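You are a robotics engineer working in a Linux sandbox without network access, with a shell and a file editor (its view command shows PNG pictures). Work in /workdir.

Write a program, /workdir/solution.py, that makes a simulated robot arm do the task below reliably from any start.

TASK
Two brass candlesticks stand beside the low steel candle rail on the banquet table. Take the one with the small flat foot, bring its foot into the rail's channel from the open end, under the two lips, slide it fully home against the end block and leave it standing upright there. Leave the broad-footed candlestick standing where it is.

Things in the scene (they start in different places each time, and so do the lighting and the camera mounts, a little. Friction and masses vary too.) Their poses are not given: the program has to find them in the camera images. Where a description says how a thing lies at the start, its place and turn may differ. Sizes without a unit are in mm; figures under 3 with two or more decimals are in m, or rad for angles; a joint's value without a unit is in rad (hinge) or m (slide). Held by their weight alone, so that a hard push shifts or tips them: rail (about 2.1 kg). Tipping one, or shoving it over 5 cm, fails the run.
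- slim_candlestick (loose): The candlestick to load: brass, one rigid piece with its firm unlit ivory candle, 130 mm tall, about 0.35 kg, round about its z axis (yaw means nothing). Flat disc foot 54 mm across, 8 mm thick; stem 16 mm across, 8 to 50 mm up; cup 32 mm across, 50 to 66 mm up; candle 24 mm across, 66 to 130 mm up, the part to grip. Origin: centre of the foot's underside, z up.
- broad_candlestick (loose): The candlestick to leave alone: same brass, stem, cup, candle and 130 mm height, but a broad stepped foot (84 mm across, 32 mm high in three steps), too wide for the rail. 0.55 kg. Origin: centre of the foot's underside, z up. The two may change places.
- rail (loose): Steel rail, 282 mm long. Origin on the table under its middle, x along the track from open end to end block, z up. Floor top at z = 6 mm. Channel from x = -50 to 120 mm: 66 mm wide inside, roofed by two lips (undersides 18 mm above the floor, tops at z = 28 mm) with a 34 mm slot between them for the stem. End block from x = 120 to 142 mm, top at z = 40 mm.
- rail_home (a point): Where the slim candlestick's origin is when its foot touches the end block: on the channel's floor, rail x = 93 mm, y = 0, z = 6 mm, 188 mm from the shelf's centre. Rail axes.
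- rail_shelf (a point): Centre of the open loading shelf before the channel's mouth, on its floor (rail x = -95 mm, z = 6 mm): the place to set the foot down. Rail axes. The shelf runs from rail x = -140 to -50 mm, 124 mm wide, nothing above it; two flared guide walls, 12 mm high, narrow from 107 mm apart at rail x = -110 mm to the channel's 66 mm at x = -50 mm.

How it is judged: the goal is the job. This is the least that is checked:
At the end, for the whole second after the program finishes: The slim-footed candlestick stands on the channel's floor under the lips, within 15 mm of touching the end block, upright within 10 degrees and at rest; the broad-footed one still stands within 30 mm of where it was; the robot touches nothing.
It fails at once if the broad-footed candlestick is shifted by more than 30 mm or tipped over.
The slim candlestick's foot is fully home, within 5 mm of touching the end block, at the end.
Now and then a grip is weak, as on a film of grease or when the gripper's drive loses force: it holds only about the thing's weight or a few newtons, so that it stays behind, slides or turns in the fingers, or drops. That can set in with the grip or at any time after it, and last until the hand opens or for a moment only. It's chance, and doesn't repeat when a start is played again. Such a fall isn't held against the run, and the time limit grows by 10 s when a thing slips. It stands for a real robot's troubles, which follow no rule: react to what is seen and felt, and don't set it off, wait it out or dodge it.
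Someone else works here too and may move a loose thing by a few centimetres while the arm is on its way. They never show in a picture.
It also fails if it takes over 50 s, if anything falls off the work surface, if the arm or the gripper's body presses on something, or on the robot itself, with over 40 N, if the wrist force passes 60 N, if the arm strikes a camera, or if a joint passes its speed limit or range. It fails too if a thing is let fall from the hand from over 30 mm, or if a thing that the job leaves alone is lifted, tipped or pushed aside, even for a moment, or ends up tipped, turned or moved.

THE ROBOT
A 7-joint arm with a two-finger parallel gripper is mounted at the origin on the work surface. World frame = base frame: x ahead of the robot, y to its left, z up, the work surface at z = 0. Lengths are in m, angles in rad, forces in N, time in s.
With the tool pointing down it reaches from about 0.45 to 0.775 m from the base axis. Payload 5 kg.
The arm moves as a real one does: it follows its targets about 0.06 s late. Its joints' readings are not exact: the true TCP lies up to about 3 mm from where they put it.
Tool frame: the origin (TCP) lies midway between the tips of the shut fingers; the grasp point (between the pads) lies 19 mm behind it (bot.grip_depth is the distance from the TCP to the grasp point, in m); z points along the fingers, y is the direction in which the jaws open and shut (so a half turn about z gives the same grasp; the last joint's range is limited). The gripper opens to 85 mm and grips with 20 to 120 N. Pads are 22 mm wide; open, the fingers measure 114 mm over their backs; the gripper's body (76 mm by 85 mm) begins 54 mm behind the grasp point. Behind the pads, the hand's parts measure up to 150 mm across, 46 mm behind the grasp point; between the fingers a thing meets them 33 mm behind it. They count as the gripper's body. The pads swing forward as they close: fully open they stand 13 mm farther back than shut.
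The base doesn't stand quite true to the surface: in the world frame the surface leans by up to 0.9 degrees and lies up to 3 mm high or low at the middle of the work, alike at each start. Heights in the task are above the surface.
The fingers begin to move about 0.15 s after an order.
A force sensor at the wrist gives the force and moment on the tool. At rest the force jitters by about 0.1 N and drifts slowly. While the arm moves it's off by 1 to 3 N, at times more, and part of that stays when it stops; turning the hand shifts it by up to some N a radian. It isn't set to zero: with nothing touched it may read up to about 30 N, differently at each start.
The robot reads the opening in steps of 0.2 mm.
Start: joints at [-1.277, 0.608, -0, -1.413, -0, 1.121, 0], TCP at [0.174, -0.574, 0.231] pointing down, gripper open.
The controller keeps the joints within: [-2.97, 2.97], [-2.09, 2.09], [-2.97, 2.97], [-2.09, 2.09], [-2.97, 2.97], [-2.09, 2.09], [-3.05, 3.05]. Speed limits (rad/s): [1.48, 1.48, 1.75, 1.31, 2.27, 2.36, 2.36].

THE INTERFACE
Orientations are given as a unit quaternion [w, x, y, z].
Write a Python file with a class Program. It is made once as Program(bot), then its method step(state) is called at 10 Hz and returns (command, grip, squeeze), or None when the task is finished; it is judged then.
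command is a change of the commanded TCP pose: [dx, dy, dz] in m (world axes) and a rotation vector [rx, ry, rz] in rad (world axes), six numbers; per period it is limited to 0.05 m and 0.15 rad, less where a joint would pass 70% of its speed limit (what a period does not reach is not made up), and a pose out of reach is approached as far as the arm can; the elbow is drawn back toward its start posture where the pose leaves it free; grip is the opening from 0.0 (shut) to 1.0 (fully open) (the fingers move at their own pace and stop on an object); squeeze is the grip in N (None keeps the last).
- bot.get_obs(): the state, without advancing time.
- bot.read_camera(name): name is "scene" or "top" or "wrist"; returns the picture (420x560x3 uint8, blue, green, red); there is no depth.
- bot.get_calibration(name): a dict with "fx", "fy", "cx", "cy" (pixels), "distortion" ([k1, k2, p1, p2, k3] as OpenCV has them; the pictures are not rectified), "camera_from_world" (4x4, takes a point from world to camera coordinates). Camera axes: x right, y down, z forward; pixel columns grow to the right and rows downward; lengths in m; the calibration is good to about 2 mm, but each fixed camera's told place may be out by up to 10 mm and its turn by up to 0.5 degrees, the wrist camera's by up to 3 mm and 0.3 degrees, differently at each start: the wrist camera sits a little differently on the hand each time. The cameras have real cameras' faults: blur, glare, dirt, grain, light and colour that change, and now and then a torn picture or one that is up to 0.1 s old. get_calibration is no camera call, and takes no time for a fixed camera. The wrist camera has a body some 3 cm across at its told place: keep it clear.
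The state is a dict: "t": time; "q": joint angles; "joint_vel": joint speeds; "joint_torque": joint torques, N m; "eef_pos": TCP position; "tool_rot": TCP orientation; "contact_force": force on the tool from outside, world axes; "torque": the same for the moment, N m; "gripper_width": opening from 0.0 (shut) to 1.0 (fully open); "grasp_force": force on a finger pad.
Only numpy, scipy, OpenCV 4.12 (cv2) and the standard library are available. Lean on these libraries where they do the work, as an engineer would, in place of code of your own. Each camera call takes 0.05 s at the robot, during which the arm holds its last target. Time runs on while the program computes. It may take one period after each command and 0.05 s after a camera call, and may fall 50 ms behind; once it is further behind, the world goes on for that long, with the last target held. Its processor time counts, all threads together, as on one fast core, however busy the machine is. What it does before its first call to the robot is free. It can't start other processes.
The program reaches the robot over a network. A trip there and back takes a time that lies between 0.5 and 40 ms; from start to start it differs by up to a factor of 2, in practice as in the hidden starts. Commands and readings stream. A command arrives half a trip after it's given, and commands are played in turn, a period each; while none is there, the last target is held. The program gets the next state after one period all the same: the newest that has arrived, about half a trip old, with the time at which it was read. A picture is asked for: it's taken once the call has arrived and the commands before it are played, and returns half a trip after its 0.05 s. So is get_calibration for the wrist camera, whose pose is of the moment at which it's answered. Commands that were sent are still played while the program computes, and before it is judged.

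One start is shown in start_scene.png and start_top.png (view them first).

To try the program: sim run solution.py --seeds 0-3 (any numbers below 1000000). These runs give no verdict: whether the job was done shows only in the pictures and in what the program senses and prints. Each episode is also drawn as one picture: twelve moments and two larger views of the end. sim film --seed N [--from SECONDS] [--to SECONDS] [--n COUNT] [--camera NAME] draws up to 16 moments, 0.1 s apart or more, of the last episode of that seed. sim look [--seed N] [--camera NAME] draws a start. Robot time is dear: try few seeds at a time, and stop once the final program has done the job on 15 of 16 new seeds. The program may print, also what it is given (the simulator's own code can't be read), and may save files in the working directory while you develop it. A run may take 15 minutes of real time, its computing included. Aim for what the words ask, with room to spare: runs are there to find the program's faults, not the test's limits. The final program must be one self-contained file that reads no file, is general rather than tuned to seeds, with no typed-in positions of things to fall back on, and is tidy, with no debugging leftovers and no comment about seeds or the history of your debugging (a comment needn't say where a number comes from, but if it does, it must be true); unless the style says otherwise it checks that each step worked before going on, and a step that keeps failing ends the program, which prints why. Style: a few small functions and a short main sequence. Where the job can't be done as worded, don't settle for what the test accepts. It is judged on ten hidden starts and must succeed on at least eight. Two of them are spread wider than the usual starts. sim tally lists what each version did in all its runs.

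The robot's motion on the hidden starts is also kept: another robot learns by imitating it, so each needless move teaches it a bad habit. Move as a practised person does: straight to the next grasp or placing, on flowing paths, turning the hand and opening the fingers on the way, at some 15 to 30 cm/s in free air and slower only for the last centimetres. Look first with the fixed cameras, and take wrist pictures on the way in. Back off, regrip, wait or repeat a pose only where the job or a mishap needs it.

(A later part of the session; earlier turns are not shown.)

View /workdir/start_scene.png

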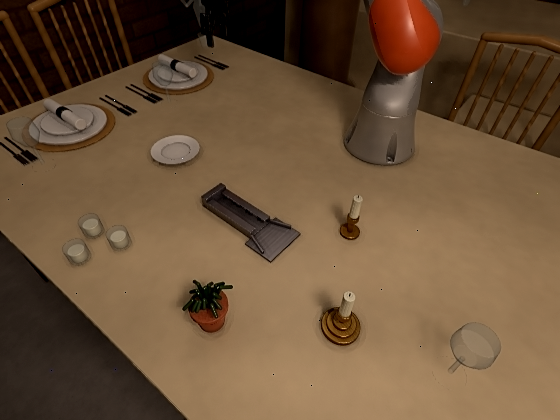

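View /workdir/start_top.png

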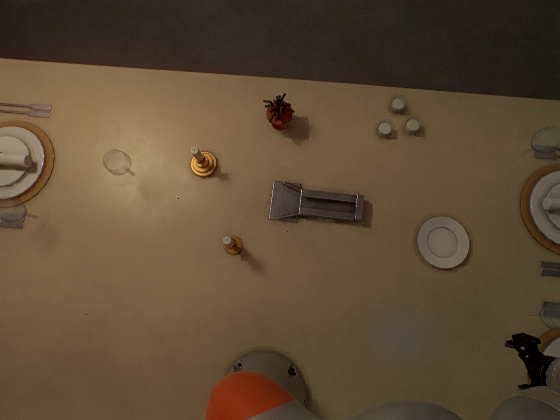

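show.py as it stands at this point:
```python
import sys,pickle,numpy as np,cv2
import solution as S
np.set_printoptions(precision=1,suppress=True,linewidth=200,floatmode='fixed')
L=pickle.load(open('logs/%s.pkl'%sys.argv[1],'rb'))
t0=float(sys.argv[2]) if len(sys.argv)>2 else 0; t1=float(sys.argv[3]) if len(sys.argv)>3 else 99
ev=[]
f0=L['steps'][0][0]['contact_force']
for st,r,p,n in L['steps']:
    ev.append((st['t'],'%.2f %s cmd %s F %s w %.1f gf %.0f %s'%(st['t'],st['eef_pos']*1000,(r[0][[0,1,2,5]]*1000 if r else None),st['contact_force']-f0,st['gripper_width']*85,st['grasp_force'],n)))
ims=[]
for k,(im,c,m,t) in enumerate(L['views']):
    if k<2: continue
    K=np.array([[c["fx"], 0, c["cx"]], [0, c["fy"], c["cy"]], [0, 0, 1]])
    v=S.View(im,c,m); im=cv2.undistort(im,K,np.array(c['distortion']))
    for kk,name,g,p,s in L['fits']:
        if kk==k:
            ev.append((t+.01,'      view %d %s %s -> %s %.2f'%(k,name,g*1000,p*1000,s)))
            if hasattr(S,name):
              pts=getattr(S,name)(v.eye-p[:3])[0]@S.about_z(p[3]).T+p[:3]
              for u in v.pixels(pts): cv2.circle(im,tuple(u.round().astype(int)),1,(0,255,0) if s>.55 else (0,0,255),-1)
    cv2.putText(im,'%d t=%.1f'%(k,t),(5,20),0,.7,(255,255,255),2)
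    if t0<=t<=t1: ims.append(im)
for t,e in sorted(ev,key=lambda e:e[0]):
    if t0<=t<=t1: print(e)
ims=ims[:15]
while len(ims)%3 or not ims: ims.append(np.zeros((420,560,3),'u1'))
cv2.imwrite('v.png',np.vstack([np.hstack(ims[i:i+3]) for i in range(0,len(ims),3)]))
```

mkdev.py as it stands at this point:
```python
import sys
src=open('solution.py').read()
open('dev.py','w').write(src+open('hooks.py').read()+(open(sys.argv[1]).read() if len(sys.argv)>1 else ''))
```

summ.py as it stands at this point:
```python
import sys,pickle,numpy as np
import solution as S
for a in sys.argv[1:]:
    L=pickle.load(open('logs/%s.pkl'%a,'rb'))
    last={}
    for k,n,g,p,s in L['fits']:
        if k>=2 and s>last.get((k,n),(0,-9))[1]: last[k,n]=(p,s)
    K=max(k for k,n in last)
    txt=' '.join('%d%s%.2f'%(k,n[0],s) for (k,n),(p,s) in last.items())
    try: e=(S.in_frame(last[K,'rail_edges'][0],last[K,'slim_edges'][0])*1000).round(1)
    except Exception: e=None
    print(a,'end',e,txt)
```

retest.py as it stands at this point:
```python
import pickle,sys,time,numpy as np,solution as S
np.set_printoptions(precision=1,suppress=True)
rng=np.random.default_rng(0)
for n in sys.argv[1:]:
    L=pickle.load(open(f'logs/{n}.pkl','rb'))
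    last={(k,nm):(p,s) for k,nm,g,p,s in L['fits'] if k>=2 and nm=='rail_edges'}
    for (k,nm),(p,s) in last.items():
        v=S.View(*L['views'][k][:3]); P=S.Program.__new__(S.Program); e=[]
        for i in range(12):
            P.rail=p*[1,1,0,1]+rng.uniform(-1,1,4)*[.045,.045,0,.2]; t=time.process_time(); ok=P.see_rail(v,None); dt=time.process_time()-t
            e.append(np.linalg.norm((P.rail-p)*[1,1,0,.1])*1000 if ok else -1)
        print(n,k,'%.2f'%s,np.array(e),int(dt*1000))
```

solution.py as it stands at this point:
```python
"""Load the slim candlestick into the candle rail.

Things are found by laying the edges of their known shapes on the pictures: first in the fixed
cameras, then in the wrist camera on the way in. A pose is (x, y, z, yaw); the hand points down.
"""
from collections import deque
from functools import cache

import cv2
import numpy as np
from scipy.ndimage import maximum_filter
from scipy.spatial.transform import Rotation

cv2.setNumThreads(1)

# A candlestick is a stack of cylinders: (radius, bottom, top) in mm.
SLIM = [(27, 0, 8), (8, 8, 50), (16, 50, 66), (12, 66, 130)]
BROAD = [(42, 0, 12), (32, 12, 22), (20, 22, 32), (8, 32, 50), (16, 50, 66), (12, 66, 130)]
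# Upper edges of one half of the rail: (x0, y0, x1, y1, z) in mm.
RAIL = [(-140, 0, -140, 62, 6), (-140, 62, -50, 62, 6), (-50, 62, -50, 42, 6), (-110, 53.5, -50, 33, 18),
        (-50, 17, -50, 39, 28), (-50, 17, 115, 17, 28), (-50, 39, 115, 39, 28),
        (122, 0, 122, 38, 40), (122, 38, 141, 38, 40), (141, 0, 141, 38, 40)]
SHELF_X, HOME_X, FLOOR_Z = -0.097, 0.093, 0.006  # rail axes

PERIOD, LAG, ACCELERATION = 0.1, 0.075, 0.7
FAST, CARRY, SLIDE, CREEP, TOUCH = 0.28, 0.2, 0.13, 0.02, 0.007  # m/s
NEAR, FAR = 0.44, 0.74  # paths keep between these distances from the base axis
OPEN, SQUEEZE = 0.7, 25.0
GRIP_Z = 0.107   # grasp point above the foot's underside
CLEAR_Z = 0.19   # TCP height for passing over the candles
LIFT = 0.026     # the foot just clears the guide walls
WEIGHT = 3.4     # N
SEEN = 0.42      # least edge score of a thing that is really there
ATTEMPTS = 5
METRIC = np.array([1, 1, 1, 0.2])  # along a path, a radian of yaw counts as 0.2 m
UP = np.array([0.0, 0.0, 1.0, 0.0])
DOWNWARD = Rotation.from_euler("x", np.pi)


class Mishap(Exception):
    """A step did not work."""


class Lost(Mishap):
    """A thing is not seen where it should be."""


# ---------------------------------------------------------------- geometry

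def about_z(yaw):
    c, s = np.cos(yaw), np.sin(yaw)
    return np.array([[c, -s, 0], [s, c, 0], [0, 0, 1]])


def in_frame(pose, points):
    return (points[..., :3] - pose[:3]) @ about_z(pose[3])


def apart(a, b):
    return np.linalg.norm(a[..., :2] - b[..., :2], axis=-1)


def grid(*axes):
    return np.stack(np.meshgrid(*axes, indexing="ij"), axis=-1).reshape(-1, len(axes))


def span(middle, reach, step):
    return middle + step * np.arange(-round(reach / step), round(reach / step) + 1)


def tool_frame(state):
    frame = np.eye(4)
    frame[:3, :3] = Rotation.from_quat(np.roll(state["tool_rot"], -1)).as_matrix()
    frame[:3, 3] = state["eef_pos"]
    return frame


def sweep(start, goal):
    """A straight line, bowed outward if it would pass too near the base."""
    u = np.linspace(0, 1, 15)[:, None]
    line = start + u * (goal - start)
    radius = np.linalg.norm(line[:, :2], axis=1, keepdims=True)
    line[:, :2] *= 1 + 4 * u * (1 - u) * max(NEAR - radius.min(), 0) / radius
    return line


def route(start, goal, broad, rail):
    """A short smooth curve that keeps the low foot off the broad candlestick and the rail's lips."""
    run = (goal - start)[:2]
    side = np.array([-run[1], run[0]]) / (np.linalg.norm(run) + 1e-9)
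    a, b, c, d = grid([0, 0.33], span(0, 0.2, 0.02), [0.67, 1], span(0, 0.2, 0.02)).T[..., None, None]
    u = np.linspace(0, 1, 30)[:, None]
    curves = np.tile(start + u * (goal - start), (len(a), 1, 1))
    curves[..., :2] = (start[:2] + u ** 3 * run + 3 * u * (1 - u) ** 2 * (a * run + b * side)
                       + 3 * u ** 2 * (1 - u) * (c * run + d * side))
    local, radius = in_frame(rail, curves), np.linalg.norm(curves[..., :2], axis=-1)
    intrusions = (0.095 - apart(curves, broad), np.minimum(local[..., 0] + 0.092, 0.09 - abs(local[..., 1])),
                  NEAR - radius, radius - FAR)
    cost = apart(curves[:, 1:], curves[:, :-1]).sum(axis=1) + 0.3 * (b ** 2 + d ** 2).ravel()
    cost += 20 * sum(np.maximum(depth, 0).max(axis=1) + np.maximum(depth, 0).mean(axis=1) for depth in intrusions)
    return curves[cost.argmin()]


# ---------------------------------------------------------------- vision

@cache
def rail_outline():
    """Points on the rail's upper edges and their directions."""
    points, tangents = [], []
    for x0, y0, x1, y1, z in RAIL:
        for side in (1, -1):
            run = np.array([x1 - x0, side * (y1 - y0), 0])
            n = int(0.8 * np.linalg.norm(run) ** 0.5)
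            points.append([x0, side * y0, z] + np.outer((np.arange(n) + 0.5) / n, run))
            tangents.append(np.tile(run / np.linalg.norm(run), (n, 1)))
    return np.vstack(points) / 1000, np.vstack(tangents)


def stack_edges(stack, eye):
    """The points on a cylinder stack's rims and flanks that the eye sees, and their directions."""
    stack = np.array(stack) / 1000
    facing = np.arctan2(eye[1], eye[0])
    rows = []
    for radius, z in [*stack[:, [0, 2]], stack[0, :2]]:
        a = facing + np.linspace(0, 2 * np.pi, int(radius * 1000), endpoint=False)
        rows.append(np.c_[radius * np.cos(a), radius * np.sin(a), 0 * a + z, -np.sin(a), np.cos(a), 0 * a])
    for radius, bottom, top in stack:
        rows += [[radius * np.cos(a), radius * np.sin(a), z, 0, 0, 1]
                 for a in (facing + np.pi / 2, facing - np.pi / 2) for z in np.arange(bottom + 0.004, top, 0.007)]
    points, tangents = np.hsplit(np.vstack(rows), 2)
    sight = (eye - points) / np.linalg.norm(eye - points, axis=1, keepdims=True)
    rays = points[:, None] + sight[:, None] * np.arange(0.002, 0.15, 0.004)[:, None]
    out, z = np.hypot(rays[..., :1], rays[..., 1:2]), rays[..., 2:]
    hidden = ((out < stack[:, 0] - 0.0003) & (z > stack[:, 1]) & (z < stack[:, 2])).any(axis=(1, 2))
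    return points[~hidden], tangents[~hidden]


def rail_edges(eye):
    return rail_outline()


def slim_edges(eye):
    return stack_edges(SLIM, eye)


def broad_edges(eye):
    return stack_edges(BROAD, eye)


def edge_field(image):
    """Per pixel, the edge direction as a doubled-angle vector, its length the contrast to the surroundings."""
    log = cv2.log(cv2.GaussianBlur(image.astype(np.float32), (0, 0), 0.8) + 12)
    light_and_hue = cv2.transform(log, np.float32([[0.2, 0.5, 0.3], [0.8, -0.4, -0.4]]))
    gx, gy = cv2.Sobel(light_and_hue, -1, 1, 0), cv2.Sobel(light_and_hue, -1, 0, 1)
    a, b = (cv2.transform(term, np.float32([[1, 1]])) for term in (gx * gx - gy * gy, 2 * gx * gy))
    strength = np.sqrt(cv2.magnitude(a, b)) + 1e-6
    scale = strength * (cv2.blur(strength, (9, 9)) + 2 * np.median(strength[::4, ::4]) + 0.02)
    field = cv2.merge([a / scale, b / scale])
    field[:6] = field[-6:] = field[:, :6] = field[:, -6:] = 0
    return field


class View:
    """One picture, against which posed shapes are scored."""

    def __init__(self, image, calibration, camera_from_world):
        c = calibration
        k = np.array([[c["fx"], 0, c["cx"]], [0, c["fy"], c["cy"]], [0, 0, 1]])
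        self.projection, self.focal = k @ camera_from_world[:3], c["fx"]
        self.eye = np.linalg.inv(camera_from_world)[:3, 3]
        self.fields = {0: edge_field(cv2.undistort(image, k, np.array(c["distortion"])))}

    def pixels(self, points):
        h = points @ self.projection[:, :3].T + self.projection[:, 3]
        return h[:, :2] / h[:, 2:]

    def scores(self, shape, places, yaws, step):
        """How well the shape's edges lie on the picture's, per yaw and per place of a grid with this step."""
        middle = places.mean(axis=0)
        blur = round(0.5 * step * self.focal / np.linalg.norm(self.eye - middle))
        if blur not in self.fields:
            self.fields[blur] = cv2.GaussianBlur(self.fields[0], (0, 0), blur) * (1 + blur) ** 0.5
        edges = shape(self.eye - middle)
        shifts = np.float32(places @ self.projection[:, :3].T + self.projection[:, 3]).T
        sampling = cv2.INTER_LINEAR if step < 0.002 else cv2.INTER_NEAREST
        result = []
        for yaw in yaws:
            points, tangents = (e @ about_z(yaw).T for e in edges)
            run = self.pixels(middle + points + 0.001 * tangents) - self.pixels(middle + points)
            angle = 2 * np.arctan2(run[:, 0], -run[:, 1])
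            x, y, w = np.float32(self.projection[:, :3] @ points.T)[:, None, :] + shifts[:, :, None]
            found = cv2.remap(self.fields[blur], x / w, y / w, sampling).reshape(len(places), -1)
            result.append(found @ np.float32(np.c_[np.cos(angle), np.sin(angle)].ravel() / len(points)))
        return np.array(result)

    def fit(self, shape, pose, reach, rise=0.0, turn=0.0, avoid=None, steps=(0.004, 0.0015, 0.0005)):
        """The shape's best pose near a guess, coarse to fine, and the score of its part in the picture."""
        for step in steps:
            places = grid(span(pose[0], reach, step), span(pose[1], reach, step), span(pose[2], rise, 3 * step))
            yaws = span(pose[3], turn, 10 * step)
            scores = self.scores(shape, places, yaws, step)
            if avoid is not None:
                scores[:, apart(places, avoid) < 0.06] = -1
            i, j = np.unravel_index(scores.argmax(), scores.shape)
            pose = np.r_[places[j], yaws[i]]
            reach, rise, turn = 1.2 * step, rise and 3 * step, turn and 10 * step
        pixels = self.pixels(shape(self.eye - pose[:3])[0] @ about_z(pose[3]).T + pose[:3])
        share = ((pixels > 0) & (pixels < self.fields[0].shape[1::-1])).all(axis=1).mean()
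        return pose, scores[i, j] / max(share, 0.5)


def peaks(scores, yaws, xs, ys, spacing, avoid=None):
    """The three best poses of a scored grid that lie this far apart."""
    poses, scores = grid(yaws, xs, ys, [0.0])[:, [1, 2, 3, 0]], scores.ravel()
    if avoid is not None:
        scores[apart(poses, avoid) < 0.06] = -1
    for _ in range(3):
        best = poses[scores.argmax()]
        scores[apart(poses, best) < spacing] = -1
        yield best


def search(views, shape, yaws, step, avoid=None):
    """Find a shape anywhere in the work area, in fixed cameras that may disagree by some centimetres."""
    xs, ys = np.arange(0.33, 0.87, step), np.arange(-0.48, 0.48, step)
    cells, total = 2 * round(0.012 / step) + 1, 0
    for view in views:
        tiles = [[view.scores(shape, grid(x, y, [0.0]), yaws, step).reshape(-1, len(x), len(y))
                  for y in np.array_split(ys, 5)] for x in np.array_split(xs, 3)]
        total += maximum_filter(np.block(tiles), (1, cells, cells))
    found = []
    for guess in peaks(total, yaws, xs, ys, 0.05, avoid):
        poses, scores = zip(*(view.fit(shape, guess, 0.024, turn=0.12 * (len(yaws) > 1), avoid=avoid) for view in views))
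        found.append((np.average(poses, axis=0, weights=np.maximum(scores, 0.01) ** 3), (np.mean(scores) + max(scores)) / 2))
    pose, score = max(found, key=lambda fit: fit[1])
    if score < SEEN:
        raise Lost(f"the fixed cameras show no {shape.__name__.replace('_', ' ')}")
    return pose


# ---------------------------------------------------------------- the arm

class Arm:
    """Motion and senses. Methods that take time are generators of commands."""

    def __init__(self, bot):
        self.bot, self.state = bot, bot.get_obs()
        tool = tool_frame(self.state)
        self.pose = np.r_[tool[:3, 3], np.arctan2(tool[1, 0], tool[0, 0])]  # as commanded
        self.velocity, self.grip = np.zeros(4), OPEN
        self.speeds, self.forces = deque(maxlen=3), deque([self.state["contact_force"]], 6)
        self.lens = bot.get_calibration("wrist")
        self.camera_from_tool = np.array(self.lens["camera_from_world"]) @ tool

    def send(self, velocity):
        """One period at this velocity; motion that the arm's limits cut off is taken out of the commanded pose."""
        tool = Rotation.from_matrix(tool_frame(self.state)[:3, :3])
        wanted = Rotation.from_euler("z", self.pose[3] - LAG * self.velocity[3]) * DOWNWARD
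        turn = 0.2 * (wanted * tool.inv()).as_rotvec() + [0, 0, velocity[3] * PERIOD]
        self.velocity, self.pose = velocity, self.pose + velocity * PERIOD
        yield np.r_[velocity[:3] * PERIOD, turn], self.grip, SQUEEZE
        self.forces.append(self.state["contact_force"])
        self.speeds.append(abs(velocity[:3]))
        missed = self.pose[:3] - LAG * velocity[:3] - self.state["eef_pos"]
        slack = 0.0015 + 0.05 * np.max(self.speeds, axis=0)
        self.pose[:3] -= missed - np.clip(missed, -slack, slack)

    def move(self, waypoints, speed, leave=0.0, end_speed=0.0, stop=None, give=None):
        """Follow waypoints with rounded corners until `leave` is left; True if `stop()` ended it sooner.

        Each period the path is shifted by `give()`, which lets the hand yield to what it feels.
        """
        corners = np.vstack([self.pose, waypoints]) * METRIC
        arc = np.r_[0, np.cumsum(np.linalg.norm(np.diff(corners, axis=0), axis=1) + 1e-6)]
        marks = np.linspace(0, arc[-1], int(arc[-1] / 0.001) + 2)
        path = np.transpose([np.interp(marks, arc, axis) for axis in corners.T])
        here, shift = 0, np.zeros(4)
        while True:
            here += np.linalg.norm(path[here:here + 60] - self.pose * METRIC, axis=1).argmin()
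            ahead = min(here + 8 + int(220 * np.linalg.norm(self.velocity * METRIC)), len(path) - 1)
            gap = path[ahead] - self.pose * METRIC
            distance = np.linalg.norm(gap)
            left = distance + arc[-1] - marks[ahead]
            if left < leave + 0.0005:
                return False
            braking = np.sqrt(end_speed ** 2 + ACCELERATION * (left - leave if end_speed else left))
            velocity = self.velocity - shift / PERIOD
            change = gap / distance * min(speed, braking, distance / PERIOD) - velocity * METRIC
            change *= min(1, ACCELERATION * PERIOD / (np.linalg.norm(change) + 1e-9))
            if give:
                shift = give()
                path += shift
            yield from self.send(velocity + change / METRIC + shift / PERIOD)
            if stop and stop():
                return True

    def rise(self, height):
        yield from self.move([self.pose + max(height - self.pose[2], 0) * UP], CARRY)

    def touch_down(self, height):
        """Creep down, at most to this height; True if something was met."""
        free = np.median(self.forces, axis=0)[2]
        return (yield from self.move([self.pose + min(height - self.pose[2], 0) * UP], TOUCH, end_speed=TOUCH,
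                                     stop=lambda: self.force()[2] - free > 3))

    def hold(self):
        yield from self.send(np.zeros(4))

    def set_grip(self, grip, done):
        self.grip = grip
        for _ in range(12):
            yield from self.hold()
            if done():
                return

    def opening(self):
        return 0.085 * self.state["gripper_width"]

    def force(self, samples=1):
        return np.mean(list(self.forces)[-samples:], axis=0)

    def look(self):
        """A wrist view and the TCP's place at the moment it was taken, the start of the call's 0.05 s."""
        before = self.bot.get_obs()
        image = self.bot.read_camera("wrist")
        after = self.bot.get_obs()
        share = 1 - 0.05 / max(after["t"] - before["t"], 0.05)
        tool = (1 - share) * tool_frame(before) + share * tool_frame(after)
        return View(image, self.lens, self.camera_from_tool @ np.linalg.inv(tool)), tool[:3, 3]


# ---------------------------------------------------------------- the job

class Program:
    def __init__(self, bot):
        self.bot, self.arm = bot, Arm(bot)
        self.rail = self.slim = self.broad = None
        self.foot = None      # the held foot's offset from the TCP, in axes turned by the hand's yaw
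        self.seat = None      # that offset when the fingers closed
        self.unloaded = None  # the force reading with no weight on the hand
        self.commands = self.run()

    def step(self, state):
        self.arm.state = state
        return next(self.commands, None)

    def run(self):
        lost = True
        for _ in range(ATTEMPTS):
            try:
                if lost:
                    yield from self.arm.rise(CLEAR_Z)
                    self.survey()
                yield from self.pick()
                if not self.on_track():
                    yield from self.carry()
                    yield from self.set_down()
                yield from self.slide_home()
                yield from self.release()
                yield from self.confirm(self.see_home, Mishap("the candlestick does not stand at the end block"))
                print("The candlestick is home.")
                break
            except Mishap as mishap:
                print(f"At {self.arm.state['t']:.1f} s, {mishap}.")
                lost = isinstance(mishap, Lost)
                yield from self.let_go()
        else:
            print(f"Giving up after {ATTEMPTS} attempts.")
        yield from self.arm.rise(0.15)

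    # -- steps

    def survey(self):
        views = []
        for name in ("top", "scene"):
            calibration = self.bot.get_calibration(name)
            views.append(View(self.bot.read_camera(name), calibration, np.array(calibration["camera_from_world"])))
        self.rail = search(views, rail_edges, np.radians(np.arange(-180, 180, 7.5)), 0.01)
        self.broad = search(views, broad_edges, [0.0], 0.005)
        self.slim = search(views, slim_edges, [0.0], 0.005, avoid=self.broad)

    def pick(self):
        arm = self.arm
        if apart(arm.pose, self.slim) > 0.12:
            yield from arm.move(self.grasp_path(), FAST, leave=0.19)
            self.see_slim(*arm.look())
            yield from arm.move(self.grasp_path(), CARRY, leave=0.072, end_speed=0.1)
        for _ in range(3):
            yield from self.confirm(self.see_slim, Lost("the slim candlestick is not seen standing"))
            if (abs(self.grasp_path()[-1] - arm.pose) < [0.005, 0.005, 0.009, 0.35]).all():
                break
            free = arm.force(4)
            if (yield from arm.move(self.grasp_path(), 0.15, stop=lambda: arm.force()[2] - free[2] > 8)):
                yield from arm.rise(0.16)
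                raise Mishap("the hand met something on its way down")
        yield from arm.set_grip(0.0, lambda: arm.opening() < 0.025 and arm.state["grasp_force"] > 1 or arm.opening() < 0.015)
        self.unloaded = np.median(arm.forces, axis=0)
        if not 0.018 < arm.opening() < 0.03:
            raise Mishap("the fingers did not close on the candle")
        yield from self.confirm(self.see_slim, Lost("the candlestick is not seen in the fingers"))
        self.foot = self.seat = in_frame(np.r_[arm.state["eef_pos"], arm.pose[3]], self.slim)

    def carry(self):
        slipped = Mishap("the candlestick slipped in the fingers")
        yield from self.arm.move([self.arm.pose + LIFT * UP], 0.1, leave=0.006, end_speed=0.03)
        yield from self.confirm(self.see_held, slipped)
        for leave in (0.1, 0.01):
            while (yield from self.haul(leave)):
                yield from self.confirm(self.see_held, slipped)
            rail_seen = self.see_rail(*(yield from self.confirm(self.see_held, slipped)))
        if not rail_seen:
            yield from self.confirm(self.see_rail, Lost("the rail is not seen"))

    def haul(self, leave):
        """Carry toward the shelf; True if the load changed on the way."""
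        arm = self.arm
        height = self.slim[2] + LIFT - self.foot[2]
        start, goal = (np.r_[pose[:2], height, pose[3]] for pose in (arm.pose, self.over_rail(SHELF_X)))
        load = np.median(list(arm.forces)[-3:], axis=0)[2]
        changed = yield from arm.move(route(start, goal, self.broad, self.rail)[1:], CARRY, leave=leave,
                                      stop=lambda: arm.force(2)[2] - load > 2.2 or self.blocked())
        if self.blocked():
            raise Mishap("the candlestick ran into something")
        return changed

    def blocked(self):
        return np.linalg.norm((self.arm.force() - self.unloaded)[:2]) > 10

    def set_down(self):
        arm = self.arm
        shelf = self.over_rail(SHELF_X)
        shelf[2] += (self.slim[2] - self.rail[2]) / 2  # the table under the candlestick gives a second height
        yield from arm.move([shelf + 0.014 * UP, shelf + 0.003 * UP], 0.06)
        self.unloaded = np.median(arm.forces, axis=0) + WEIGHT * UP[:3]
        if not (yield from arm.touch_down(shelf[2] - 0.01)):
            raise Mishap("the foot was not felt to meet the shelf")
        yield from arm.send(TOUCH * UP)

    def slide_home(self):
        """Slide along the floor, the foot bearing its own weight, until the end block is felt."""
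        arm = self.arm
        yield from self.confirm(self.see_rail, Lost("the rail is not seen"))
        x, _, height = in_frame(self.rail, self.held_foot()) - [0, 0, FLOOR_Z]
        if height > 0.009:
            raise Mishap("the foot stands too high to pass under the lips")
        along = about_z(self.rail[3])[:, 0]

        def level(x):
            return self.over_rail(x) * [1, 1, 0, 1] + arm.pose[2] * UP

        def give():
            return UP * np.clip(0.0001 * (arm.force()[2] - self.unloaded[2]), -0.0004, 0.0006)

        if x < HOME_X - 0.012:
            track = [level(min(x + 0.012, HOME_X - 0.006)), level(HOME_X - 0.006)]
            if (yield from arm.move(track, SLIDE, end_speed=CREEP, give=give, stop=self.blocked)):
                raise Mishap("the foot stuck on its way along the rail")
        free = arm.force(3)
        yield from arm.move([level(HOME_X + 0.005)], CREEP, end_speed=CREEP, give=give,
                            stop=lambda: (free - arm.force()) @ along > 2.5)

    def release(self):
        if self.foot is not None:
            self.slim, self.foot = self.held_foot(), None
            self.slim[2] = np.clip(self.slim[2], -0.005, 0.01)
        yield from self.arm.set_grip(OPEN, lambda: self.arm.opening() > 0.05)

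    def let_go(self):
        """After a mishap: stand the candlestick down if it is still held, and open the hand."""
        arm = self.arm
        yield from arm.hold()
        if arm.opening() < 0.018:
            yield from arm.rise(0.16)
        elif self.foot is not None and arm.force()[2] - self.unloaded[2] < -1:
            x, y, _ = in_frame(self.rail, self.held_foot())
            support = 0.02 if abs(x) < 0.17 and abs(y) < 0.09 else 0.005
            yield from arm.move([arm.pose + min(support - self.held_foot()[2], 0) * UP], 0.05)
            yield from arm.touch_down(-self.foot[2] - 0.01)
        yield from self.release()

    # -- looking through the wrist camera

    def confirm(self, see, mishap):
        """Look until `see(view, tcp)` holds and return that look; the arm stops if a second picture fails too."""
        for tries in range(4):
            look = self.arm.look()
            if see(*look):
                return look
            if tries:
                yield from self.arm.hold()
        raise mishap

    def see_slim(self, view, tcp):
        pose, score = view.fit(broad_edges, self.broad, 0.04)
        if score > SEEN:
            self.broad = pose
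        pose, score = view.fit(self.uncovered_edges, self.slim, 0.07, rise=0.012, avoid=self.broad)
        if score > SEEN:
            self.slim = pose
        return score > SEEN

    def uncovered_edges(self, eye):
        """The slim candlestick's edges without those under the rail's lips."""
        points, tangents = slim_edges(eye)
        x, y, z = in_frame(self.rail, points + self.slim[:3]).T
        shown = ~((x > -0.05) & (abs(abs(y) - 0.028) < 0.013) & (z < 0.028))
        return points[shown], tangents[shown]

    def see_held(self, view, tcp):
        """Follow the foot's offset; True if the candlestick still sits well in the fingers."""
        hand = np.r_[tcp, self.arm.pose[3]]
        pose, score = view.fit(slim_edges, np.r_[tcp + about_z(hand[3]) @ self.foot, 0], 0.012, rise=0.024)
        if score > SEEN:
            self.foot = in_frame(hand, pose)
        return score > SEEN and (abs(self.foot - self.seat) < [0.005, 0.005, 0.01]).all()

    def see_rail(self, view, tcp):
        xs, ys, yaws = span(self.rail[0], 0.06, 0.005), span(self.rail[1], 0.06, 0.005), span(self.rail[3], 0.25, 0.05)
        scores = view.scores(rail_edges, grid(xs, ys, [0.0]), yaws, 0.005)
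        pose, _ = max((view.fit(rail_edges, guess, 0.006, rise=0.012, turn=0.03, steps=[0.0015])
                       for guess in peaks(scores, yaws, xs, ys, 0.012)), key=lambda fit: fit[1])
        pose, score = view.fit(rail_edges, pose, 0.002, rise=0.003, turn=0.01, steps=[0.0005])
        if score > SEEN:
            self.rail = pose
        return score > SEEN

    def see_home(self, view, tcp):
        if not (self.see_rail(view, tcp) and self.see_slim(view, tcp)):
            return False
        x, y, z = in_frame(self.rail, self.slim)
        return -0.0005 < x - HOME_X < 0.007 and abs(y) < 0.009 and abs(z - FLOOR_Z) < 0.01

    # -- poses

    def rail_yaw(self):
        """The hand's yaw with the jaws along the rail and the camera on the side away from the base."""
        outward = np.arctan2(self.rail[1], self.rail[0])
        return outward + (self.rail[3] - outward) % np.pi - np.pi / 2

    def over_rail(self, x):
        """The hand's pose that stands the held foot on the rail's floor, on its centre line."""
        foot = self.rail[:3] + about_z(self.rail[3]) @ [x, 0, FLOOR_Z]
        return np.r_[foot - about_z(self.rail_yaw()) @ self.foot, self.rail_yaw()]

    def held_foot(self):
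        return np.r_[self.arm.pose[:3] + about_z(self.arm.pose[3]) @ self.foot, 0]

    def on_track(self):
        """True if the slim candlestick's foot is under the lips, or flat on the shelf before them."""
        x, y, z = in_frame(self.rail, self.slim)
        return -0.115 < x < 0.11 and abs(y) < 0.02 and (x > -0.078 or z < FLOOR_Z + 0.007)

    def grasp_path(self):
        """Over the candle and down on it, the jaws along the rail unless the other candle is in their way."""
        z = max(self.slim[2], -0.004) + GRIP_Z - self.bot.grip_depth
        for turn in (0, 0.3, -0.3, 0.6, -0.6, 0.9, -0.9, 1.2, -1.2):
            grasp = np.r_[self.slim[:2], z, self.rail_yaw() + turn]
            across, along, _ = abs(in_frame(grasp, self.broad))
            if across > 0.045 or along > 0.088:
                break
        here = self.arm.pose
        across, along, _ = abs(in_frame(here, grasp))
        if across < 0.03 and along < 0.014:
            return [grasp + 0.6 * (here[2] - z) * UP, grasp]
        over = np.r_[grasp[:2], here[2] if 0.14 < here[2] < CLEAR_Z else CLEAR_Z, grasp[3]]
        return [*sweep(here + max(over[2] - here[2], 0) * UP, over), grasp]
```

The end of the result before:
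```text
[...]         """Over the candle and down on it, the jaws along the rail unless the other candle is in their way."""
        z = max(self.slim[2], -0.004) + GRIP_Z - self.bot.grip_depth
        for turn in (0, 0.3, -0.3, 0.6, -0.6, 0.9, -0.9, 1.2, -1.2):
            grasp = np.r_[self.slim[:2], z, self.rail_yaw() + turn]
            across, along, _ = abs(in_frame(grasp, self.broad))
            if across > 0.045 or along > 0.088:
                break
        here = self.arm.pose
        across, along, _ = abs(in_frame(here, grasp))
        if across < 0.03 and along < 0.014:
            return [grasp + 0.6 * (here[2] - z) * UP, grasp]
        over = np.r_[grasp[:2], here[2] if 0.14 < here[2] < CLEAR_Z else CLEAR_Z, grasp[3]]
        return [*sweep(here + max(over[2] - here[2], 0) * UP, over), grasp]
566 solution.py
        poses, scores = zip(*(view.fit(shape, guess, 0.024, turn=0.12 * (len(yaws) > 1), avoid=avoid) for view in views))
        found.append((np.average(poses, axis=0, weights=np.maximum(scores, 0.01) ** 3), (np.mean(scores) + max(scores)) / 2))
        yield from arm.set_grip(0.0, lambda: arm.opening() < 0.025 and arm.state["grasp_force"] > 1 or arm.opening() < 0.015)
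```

```bash
cd /workdir; python3 show.py 24 15.3 19.3 | grep -v -e broad | awk '/rail_edges/{r=$0;next} {if(r){print r;r=""};print}' | cut -c1-150
```

View /workdir/v.png

```text
15.38 [ 551.1 -156.2   87.0] cmd [0.0 0.0 0.0 0.0] F [-0.6  1.7 -0.2] w 51.1 gf 0 confirm/hold cpu99
      view 17 rail_edges [  579.8   -62.8     0.0 -1869.6] -> [  579.8   -62.8    -1.5 -1869.6] 1.28
      view 17 slim_edges [ 554.5 -142.8    0.0    0.0] -> [ 554.5 -142.8    0.0    0.0] 0.97
15.61 [ 551.2 -156.2   87.0] cmd [ 0.0  0.0  0.0 -0.0] F [-0.9  1.0 -0.0] w 59.5 gf 0 confirm/hold cpu59
      view 18 rail_edges [  579.8   -62.8     0.0 -1869.6] -> [  579.8   -62.8    -1.5 -1869.6] 1.25
      view 18 slim_edges [ 554.5 -142.8    0.0    0.0] -> [ 554.5 -142.8    0.0    0.0] 0.96
15.82 [ 551.2 -156.2   87.0] cmd [ 0.0  0.0  0.0 -0.0] F [-0.9  1.2  0.1] w 59.5 gf 0 confirm/hold cpu55
15.98 [ 551.2 -156.2   87.0] cmd [ 0.0  0.0  0.0 -0.0] F [-0.8  1.2 -0.1] w 59.5 gf 0 let_go/hold cpu0
16.08 [ 551.2 -156.2   87.0] cmd [ 0.0  0.0  0.0 -0.0] F [-0.8  1.1 -0.0] w 59.5 gf 0 let_go/release/set_grip/hold cpu0
      view 19 slim_edges [ 554.5 -142.8    0.0    0.0] -> [ 554.5 -142.8    0.0    0.0] 0.97
16.18 [ 551.2 -156.2   87.0] cmd [1.7 6.8 0.3 2.5] F [-0.9  1.1 -0.0] w 59.5 gf 0 pick/move cpu30
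16.35 [ 551.7 -153.9   87.1] cmd [1.6 6.6 1.1 2.5] F [-0.6  0.1 -0.4] w 59.5 gf 0 pick/move cpu0
      view 20 slim_edges [ 554.5 -142.8    0.0    0.0] -> [ 544.5 -141.8  -10.5    0.0] 0.63
16.45 [ 553.4 -147.0   87.7] cmd [-4.0  3.2 -1.4  1.0] F [-0.6  1.1 -0.4] w 59.5 gf 0 pick/move cpu31
16.62 [ 553.1 -141.6   87.8] cmd [-6.0 -2.2 -2.6 -1.1] F [-0.3  0.3 -0.3] w 59.5 gf 0 pick/move cpu0
      view 21 slim_edges [ 544.5 -141.8  -10.5    0.0] -> [ 548.0 -142.8   -7.5    0.0] 0.60
16.72 [ 548.4 -140.3   85.9] cmd [ 0.0  0.0  0.0 -0.0] F [-0.6  1.4 -0.7] w 59.5 gf 0 pick/set_grip/hold cpu30
16.88 [ 544.4 -141.9   84.3] cmd [0.0 0.0 0.0 0.0] F [-0.6  0.6 -0.6] w 59.5 gf 0 pick/set_grip/hold cpu0
16.98 [ 544.5 -141.8   84.3] cmd [0.0 0.0 0.0 0.0] F [-0.7  0.7 -0.6] w 56.0 gf 0 pick/set_grip/hold cpu0
17.08 [ 544.5 -141.8   84.3] cmd [0.0 0.0 0.0 0.0] F [-0.6  0.7 -0.7] w 41.3 gf 0 pick/set_grip/hold cpu0
17.18 [ 544.5 -141.8   84.3] cmd [0.0 0.0 0.0 0.0] F [-0.3  2.3  0.9] w 26.4 gf 1 pick/set_grip/hold cpu0
      view 22 slim_edges [ 548.0 -142.8   -7.5    0.0] -> [ 555.5 -145.8    1.5    0.0] 0.86
      view 23 rail_edges [  579.8   -62.8     0.0 -1869.6] -> [  579.8   -62.8    -1.5 -1874.6] 1.29
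17.28 [ 544.5 -141.9   84.3] cmd [-0.8 -1.8  0.1 -0.8] F [-0.6  0.0  0.3] w 21.6 gf 25 slide_home/move cpu79
17.51 [ 544.2 -142.5   84.3] cmd [-0.8 -1.8 -0.2 -0.8] F [-0.4  1.6 -2.3] w 21.6 gf 25 slide_home/move cpu0
17.61 [ 543.3 -144.2   84.3] cmd [-0.8 -1.8 -0.0 -0.8] F [ 0.1  1.2 -0.8] w 21.6 gf 25 slide_home/move cpu0
17.71 [ 542.5 -146.0   84.2] cmd [-0.8 -1.8  0.1 -0.8] F [-0.5  1.3  0.4] w 21.6 gf 25 slide_home/move cpu0
17.81 [ 541.6 -147.8   84.2] cmd [-0.8 -1.8  0.2 -0.9] F [-10.5   5.1   1.8] w 20.7 gf 7 slide_home/move cpu0
17.91 [ 540.7 -149.7   84.3] cmd [-0.7 -1.5 -0.1 -0.7] F [-1.2  0.9 -1.1] w 4.6 gf 0 slide_home/move cpu0
18.01 [ 539.9 -151.3   84.5] cmd [0.0 0.0 0.0 0.0] F [-1.3  1.7  0.0] w 0.0 gf 0 release/set_grip/hold cpu0
18.11 [ 539.5 -152.3   84.5] cmd [0.0 0.0 0.0 0.0] F [-1.7  1.3  0.1] w 0.0 gf 0 release/set_grip/hold cpu0
18.21 [ 539.5 -152.3   84.4] cmd [ 0.0  0.0  0.0 -0.0] F [-1.9  1.2 -0.1] w 3.5 gf 0 release/set_grip/hold cpu0
18.31 [ 539.4 -152.3   84.4] cmd [ 0.0  0.0  0.0 -0.0] F [-2.1  1.1 -0.8] w 18.2 gf 0 release/set_grip/hold cpu1
18.41 [ 539.4 -152.3   84.4] cmd [ 0.0  0.0  0.0 -0.0] F [-1.8  1.2 -0.9] w 33.2 gf 0 release/set_grip/hold cpu1
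18.51 [ 539.4 -152.3   84.4] cmd [ 0.0  0.0  0.0 -0.0] F [-1.8  1.2 -0.6] w 48.0 gf 0 release/set_grip/hold cpu0
      view 24 rail_edges [  579.8   -62.8     0.0 -1874.6] -> [  579.8   -62.8    -1.5 -1869.6] 1.30
      view 24 slim_edges [ 550.5 -156.3    1.6    0.0] -> [ 560.0 -139.3    0.1    0.0] 0.79
      view 25 rail_edges [  579.8   -62.8     0.0 -1869.6] -> [  579.8   -62.8    -1.5 -1869.6] 1.30
      view 25 slim_edges [ 560.0 -139.3    0.1    0.0] -> [ 560.0 -139.3    0.1    0.0] 0.86
18.61 [ 539.5 -152.3   84.5] cmd [ 0.0  0.0  0.0 -0.0] F [-0.9  0.9 -0.3] w 59.4 gf 0 confirm/hold cpu117
      view 26 rail_edges [  579.8   -62.8     0.0 -1869.6] -> [  579.8   -62.8    -1.5 -1869.6] 1.30
      view 26 slim_edges [ 560.0 -139.3    0.1    0.0] -> [ 560.0 -139.3    0.1    0.0] 0.85
18.89 [ 539.5 -152.3   84.5] cmd [ 0.0  0.0  0.0 -0.0] F [-0.8  0.6 -0.1] w 59.5 gf 0 confirm/hold cpu46
      view 27 rail_edges [  579.8   -62.8     0.0 -1869.6] -> [  579.8   -62.8    -1.5 -1869.6] 1.29
      view 27 slim_edges [ 560.0 -139.3    0.1    0.0] -> [ 560.0 -139.3    0.1    0.0] 0.86
19.06 [ 539.5 -152.3   84.5] cmd [0.0 0.0 0.0 0.0] F [-0.9  0.9 -0.1] w 59.5 gf 0 confirm/hold cpu49
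19.23 [ 539.5 -152.3   84.5] cmd [0.0 0.0 0.0 0.0] F [-0.8  0.8 -0.1] w 59.5 gf 0 let_go/hold cpu0
```

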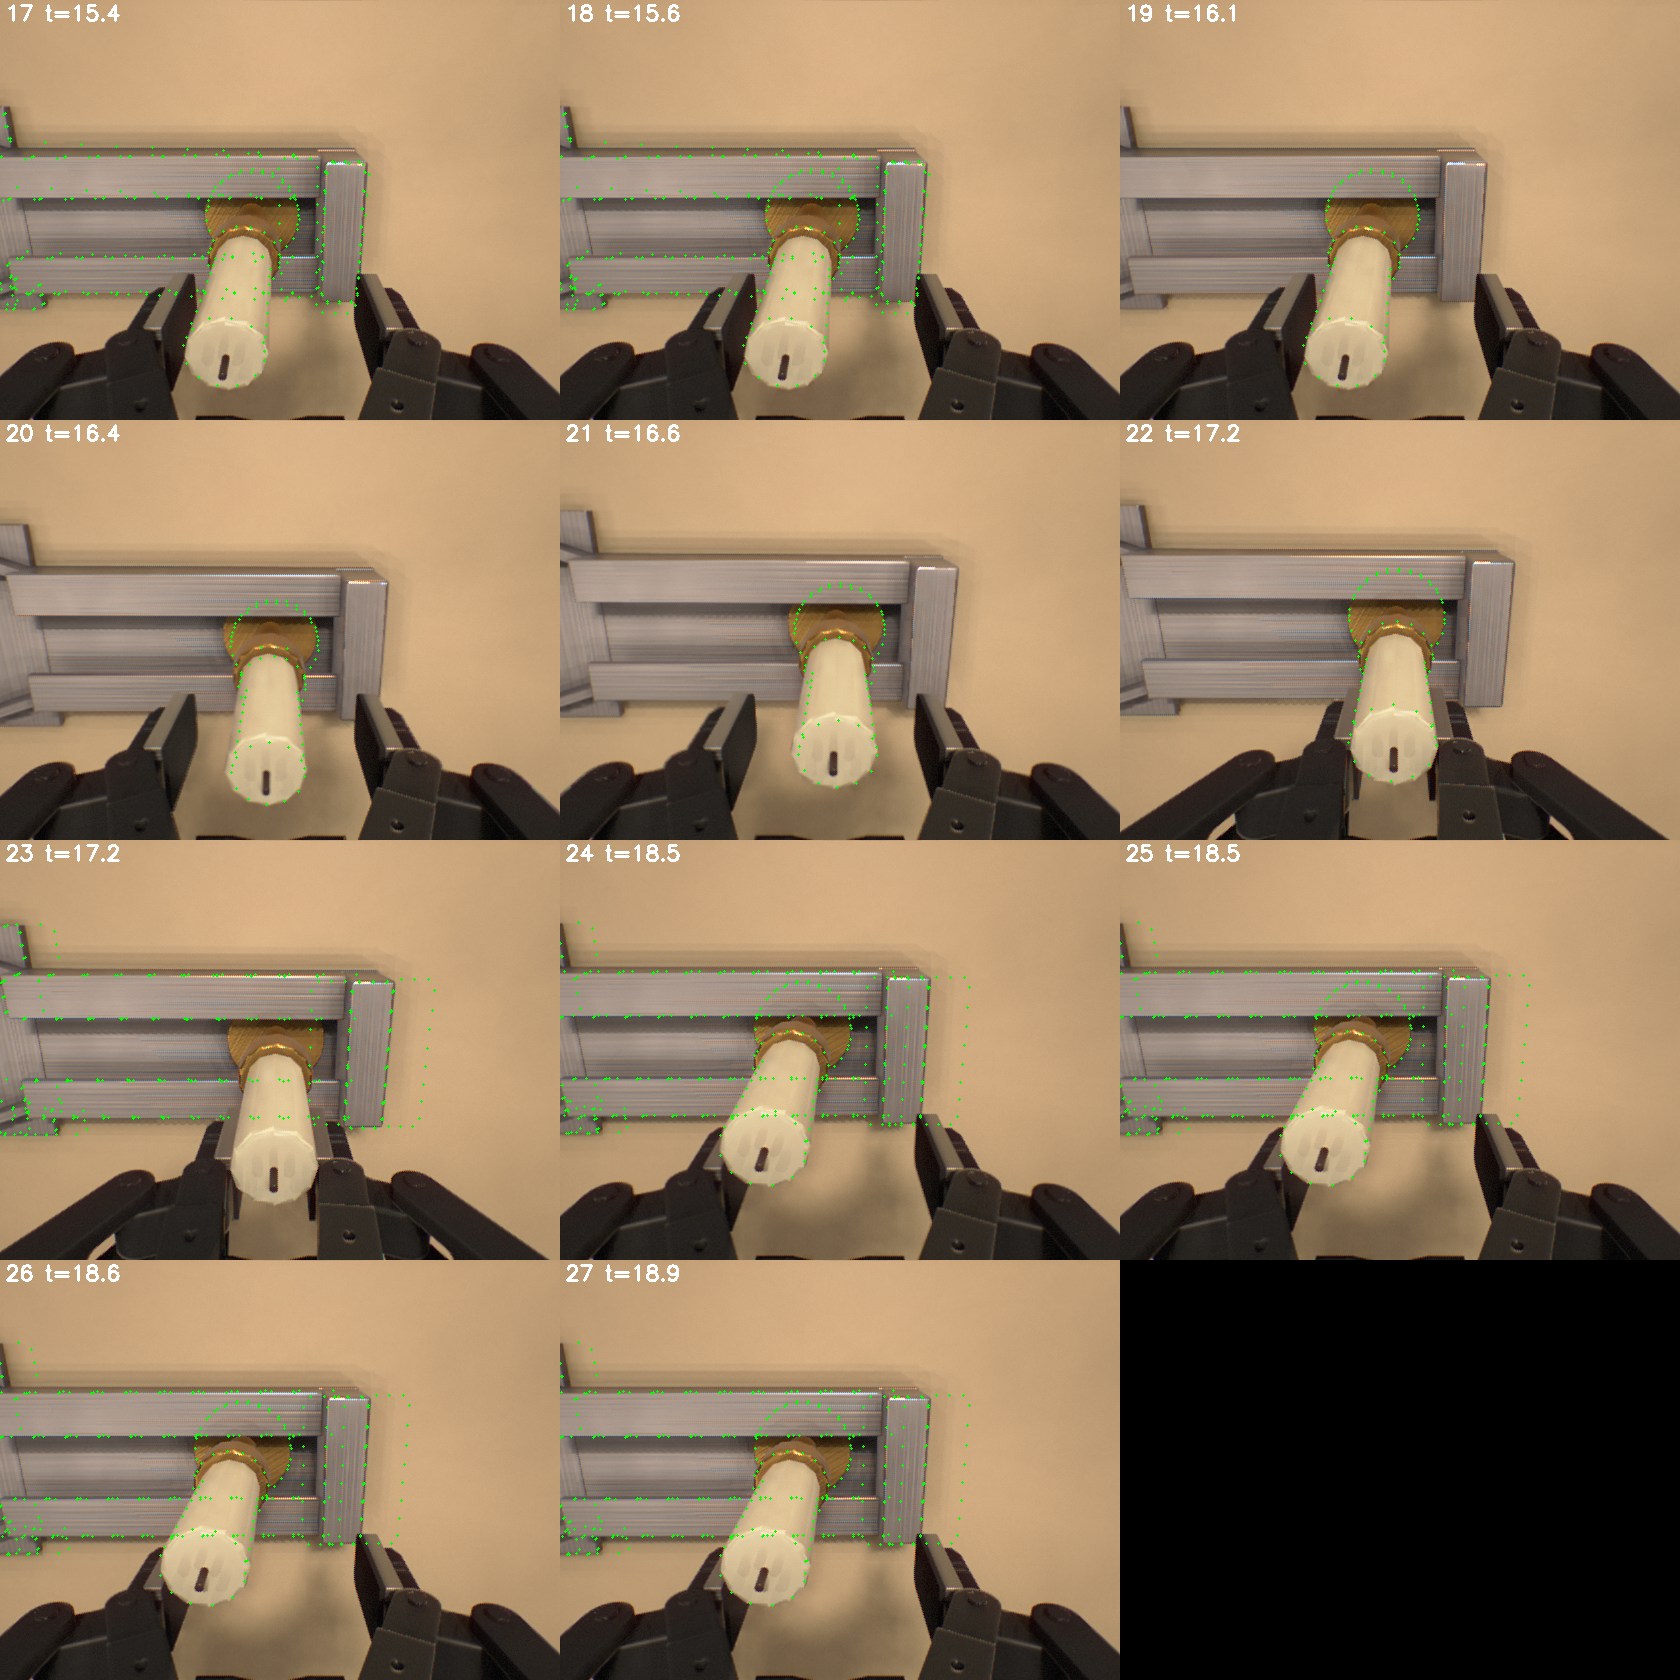

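```bash
cd /workdir; export OMP_NUM_THREADS=1 OPENBLAS_NUM_THREADS=1; cat > t3.py <<'E'
import pickle,time,numpy as np,solution as S
from solution import *
def mk(zk,rk,steps):
  def fit(self,shape,pose,reach,rise):
    for step in steps:
        places = grid(span(pose[0], reach, step), span(pose[1], reach, step), span(pose[2], rise, zk * step))
        sc = self.scores(shape, places, [0.], step)[0]
        pose=np.r_[places[sc.argmax()],0]; reach,rise=rk*step,zk*step*(1 if zk>2 else 1.4)
    return pose,sc.max()
  return fit
V={'old':mk(3,1.2,(.004,.0015,.0005)),'a':mk(1.5,1.2,(.004,.0015,.0005)),'b':mk(1.5,1.6,(.004,.0015,.0005)),'c':mk(1.5,1.6,(.003,.0012,.0005)),'d':mk(2,1.6,(.003,.0012,.0005))}
R={k:[] for k in V};T={k:0 for k in V};rng=np.random.default_rng(0);Z={k:[] for k in V}
for n in range(3,25):
    L=pickle.load(open(f'logs/{n}.pkl','rb'))
    for k,nm,g,p,s in L['fits']:
        if nm=='slim_edges' and k>=2 and L['views'][k][1]['fx']>400 and p[2]<.012 and s>.5:
            v=View(*L['views'][k][:3]); P=Program.__new__(Program); P.rail=[f for f in L['fits'] if f[1]=='rail_edges' and f[0]<=k]; P.rail=max([f for f in P.rail if f[0]==P.rail[-1][0]],key=lambda f:f[4])[3]; P.slim=p
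            for i in range(2):
              g=p*[1,1,0,0]+rng.uniform(-1,1,4)*[.02,.02,.004,0]
              for q,f in V.items():
                t=time.process_time();r=f(v,P.uncovered_edges,g,.07,.012);T[q]+=time.process_time()-t;R[q].append(r[1]);Z[q].append(r[0])
best=np.max(list(R.values()),axis=0);bi=np.argmax(list(R.values()),axis=0);BZ=np.array(list(Z.values()))[bi,np.arange(len(bi))]
for q in V:
    e=np.linalg.norm((np.array(Z[q])-BZ)[:,:2],axis=1)*1000
    print(q,len(best),'lost>10%%: %d'%(np.array(R[q])<.9*best).sum(),'xy>3mm',(e>3).sum(),'max %.1f'%e.max(),'ms %.1f'%(T[q]/len(best)*1000))
E
python3 t3.py
```

```text
old 304 lost>10%: 18 xy>3mm 14 max 12.9 ms 8.1
a 304 lost>10%: 12 xy>3mm 7 max 12.9 ms 8.5
b 304 lost>10%: 6 xy>3mm 7 max 12.9 ms 8.8
c 304 lost>10%: 2 xy>3mm 4 max 9.9 ms 15.0
d 304 lost>10%: 1 xy>3mm 1 max 4.9 ms 11.4
```

```bash
cd /workdir; export OMP_NUM_THREADS=1 OPENBLAS_NUM_THREADS=1; python3 - <<'E'
s=open('solution.py').read()
def rep(a,b):
    global s
    assert s.count(a)==1,(s.count(a),a)
    s=s.replace(a,b)
rep("steps=(0.004, 0.0015, 0.0005)","steps=(0.003, 0.0012, 0.0005)")
rep("span(pose[2], rise, 3 * step)","span(pose[2], rise, 2 * step)")
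rep("1.2 * step, rise and 3 * step","1.6 * step, rise and 2.8 * step")
rep("0.006, rise=0.012, turn=0.03, steps=[0.0015]","0.005, rise=0.009, turn=0.03, steps=[0.0015]")
rep("0.002, rise=0.003, turn=0.01","0.0015, rise=0.003, turn=0.01")
rep('''        poses, scores = zip(*(view.fit(shape, guess, 0.024, turn=0.12 * (len(yaws) > 1), avoid=avoid) for view in views))
        found.append((np.average(poses, axis=0, weights=np.maximum(scores, 0.01) ** 3), (np.mean(scores) + max(scores)) / 2))
''','''        poses, scores = zip(*(view.fit(shape, guess, 0.024, turn=np.ptp(yaws[:2]), avoid=avoid) for view in views))
        pose = np.average(poses, axis=0, weights=np.maximum(scores, 0.01) ** 3)
        found.append((pose, (np.mean(scores) + max(scores)) / 2))
''')
a=s.index("    def pick(self):");b=s.index("    def carry(self):")
s=s[:a]+'''    def reach(self):
        """Bring the open fingers round the candle, looking on the way and once more on arrival."""
        arm = self.arm
        if apart(arm.pose, self.slim) > 0.12:
            yield from arm.move(self.grasp_path(), FAST, leave=0.19)
            self.see_slim(*arm.look())
            yield from arm.move(self.grasp_path(), CARRY, leave=0.072, end_speed=0.1)
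        for _ in range(4):
            yield from self.confirm(self.see_slim, Lost("the slim candlestick is not seen standing"))
            if (abs(self.grasp_path()[-1] - arm.pose) < [0.005, 0.005, 0.009, 0.35]).all():
                return
            free = arm.force(4)
            if (yield from arm.move(self.grasp_path(), 0.15, stop=lambda: arm.force()[2] - free[2] > 8)):
                yield from arm.rise(0.16)
                raise Mishap("the hand met something on its way down")
        raise Mishap("the hand did not get to the candle")

    def grasp(self):
        arm = self.arm
        yield from arm.set_grip(0.0, lambda: arm.opening() < 0.025)
        self.unloaded = np.median(arm.forces, axis=0)
        yield from self.confirm(self.see_slim, Lost("the candlestick is not seen in the fingers"))
        self.foot = self.seat = in_frame(np.r_[arm.state["eef_pos"], arm.pose[3]], self.slim)
        if not 0.018 < arm.opening() < 0.03 or abs(self.foot[:2]).max() > 0.008:
            raise Mishap("the fingers did not close squarely on the candle")

'''+s[b:]
rep("                yield from self.pick()\n","                yield from self.reach()\n                yield from self.grasp()\n")
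rep('''        if arm.opening() < 0.018:
            yield from arm.rise(0.16)
''','''        if arm.opening() < 0.018:  # shut and empty: opening down here could knock the candlestick
            yield from arm.rise(0.16)
''')
open('solution.py','w').write(s)
E
python3 retest.py 12 24 | head -12; python3 - <<'E'
import pickle,glob,numpy as np,solution as S,time
np.set_printoptions(precision=3,suppress=True)
for f in sorted(glob.glob('d/p*.pkl'),key=lambda f:int(f.split('/p')[1].split('_')[0])):
    d=pickle.load(open(f,'rb'))
    class B:
        get_calibration=lambda s,n:d[n+'_c']
        read_camera=lambda s,n:d[n][1]
    P=S.Program.__new__(S.Program);P.bot=B();t=time.process_time();P.survey();print(P.rail,P.slim[:2],P.broad[:2],'%.2f'%(time.process_time()-t))
E
python3 mkdev.py inj2.py; sim run dev.py --seeds 23 | grep -v survey; python3 summ.py 25;python3 show.py 25 | grep "cpu[3-9][0-9]" | awk '{print $1,$(NF-1),$NF}'
```

```text
12 7 1.16 [0.3 0.3 1.2 0.3 0.4 0.5 0.7 0.3 0.4 0.3 0.1 0.3] 18
12 8 1.03 [0.1 0.7 0.2 0.5 0.4 0.4 0.5 0.5 0.5 0.4 0.4 0.9] 17
12 9 0.95 [0.6 0.2 0.5 0.2 0.5 0.2 2.4 0.4 0.4 2.3 0.8 0.3] 22
12 10 1.11 [0.2 0.5 0.5 0.2 0.5 0.6 0.4 0.1 0.3 0.3 0.2 0.1] 18
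24 7 1.13 [2.6 3.6 0.4 3.3 2.7 0.4 3.5 0.2 0.5 2.8 3.6 3.5] 19
24 8 1.29 [0.3 0.3 0.5 0.3 0.5 0.7 0.1 0.5 0.4 0.2 0.6 0.4] 16
24 9 0.69 [24.4 23.9 24.6  2.8  1.8 24.2 24.3  2.9 24.3 24.2 24.1 24.1] 11
24 10 0.53 [17.7 13.3 13.8  8.6 15.7 17.6  8.5 15.7 14.5 15.4 17.2  8.8] 11
24 14 1.19 [0.4 0.5 0.4 1.  0.4 0.3 0.3 0.3 0.3 0.5 0.6 0.3] 18
24 15 1.28 [0.4 0.3 0.2 0.4 0.3 0.3 0.2 0.2 0.2 0.1 0.3 0.2] 16
24 16 1.28 [0.2 0.2 0.5 0.2 0.4 0.3 0.2 0.2 0.3 0.2 0.3 0.1] 17
24 17 1.28 [0.1 0.3 0.2 0.3 0.4 0.3 0.2 0.3 0.1 0.2 0.2 0.3] 17
[ 0.582 -0.213  0.    -1.955] [0.599 0.192] [0.479 0.211] 0.51
[ 0.473 -0.049  0.    -1.217] [0.548 0.289] [0.442 0.203] 0.51
[ 0.625 -0.116  0.    -1.895] [0.518 0.159] [0.425 0.231] 0.51
[ 0.443 -0.141  0.    -1.488] [0.526 0.232] [0.48 0.14] 0.51
[ 0.637 -0.035  0.    -1.906] [0.598 0.167] [0.489 0.187] 0.55
[ 0.644 -0.224  0.    -1.743] [0.537 0.252] [0.59  0.339] 0.55
[ 0.546 -0.067  0.    -1.664] [0.492 0.211] [0.657 0.213] 0.58
[ 0.512 -0.205  0.    -1.791] [0.666 0.232] [0.415 0.245] 0.55
[ 0.571 -0.153  0.    -1.348] [0.479 0.191] [0.572 0.257] 0.52
[ 0.632 -0.163  0.    -1.357] [0.59  0.126] [0.591 0.235] 0.51
[ 0.531 -0.226  0.    -1.853] [0.644 0.249] [0.481 0.128] 0.52
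[ 0.502 -0.197  0.    -1.941] [0.514 0.305] [0.616 0.203] 0.56
seed 23: ran (22.43 s, 0.87 s of it while the program computed)
  peaks (forces smoothed over 0.04 s; joint_speed as a share of its limit): {'wrist_N': 7.99, 'joint_speed': 0.49}; upsets: ['slim_candlestick was moved 27 mm at 3.2 s']
  printed:
    At 7.0 s, injected.
    At 16.0 s, the candlestick does not stand at the end block.
    At 17.3 s, the hand did not get to the candle.
    At 18.0 s, the fingers did not close squarely on the candle.
    The candlestick is home.
    log 25
seed 23 drawn, picture: /workdir/pics/film_40_23.png
1 run
25 end [94.2  0.2  2.3] 2b0.71 2s1.04 3b0.99 3s1.09 4b0.56 4s1.04 5b0.26 5s1.18 6s1.27 7s1.24 7r1.34 8s1.27 8r1.37 9r0.89 10r1.14 9b0.41 10b0.98 9s0.63 10s0.96 11b0.39 11s1.26 12b0.29 12s1.10 13b0.23 13s1.14 14r1.33 15r1.42 15b0.00 15s0.97 16r1.32 16b0.00 16s0.95 17r1.39 17b0.00 17s0.88 18r1.40 18b0.00 18s0.88 19b0.00 19s0.89 20b0.00 20s0.68 21b0.00 21s0.74 22b0.00 22s0.74 23b0.00 23s0.68 24b0.00 24s0.87 25b0.00 25s0.86 26b0.00 26s0.77 27b0.00 27s0.94 28r1.40 29r1.35 29b0.00 29s0.87
0.01 reach/move cpu565
3.66 reach/move cpu34
4.42 reach/move cpu34
4.98 grasp/set_grip/hold cpu34
5.55 carry/move cpu37
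5.91 carry/haul/move cpu30
6.38 carry/haul/move cpu54
7.04 let_go/hold cpu41
11.01 reach/move cpu617
12.54 grasp/set_grip/hold cpu37
13.11 slide_home/move cpu77
15.67 confirm/hold cpu41
15.83 confirm/hold cpu43
16.19 reach/move cpu31
16.73 reach/move cpu31
16.99 reach/move cpu33
18.02 let_go/hold cpu32
18.58 reach/move cpu36
18.85 grasp/set_grip/hold cpu35
19.42 slide_home/move cpu65
20.45 rise/move cpu52
```

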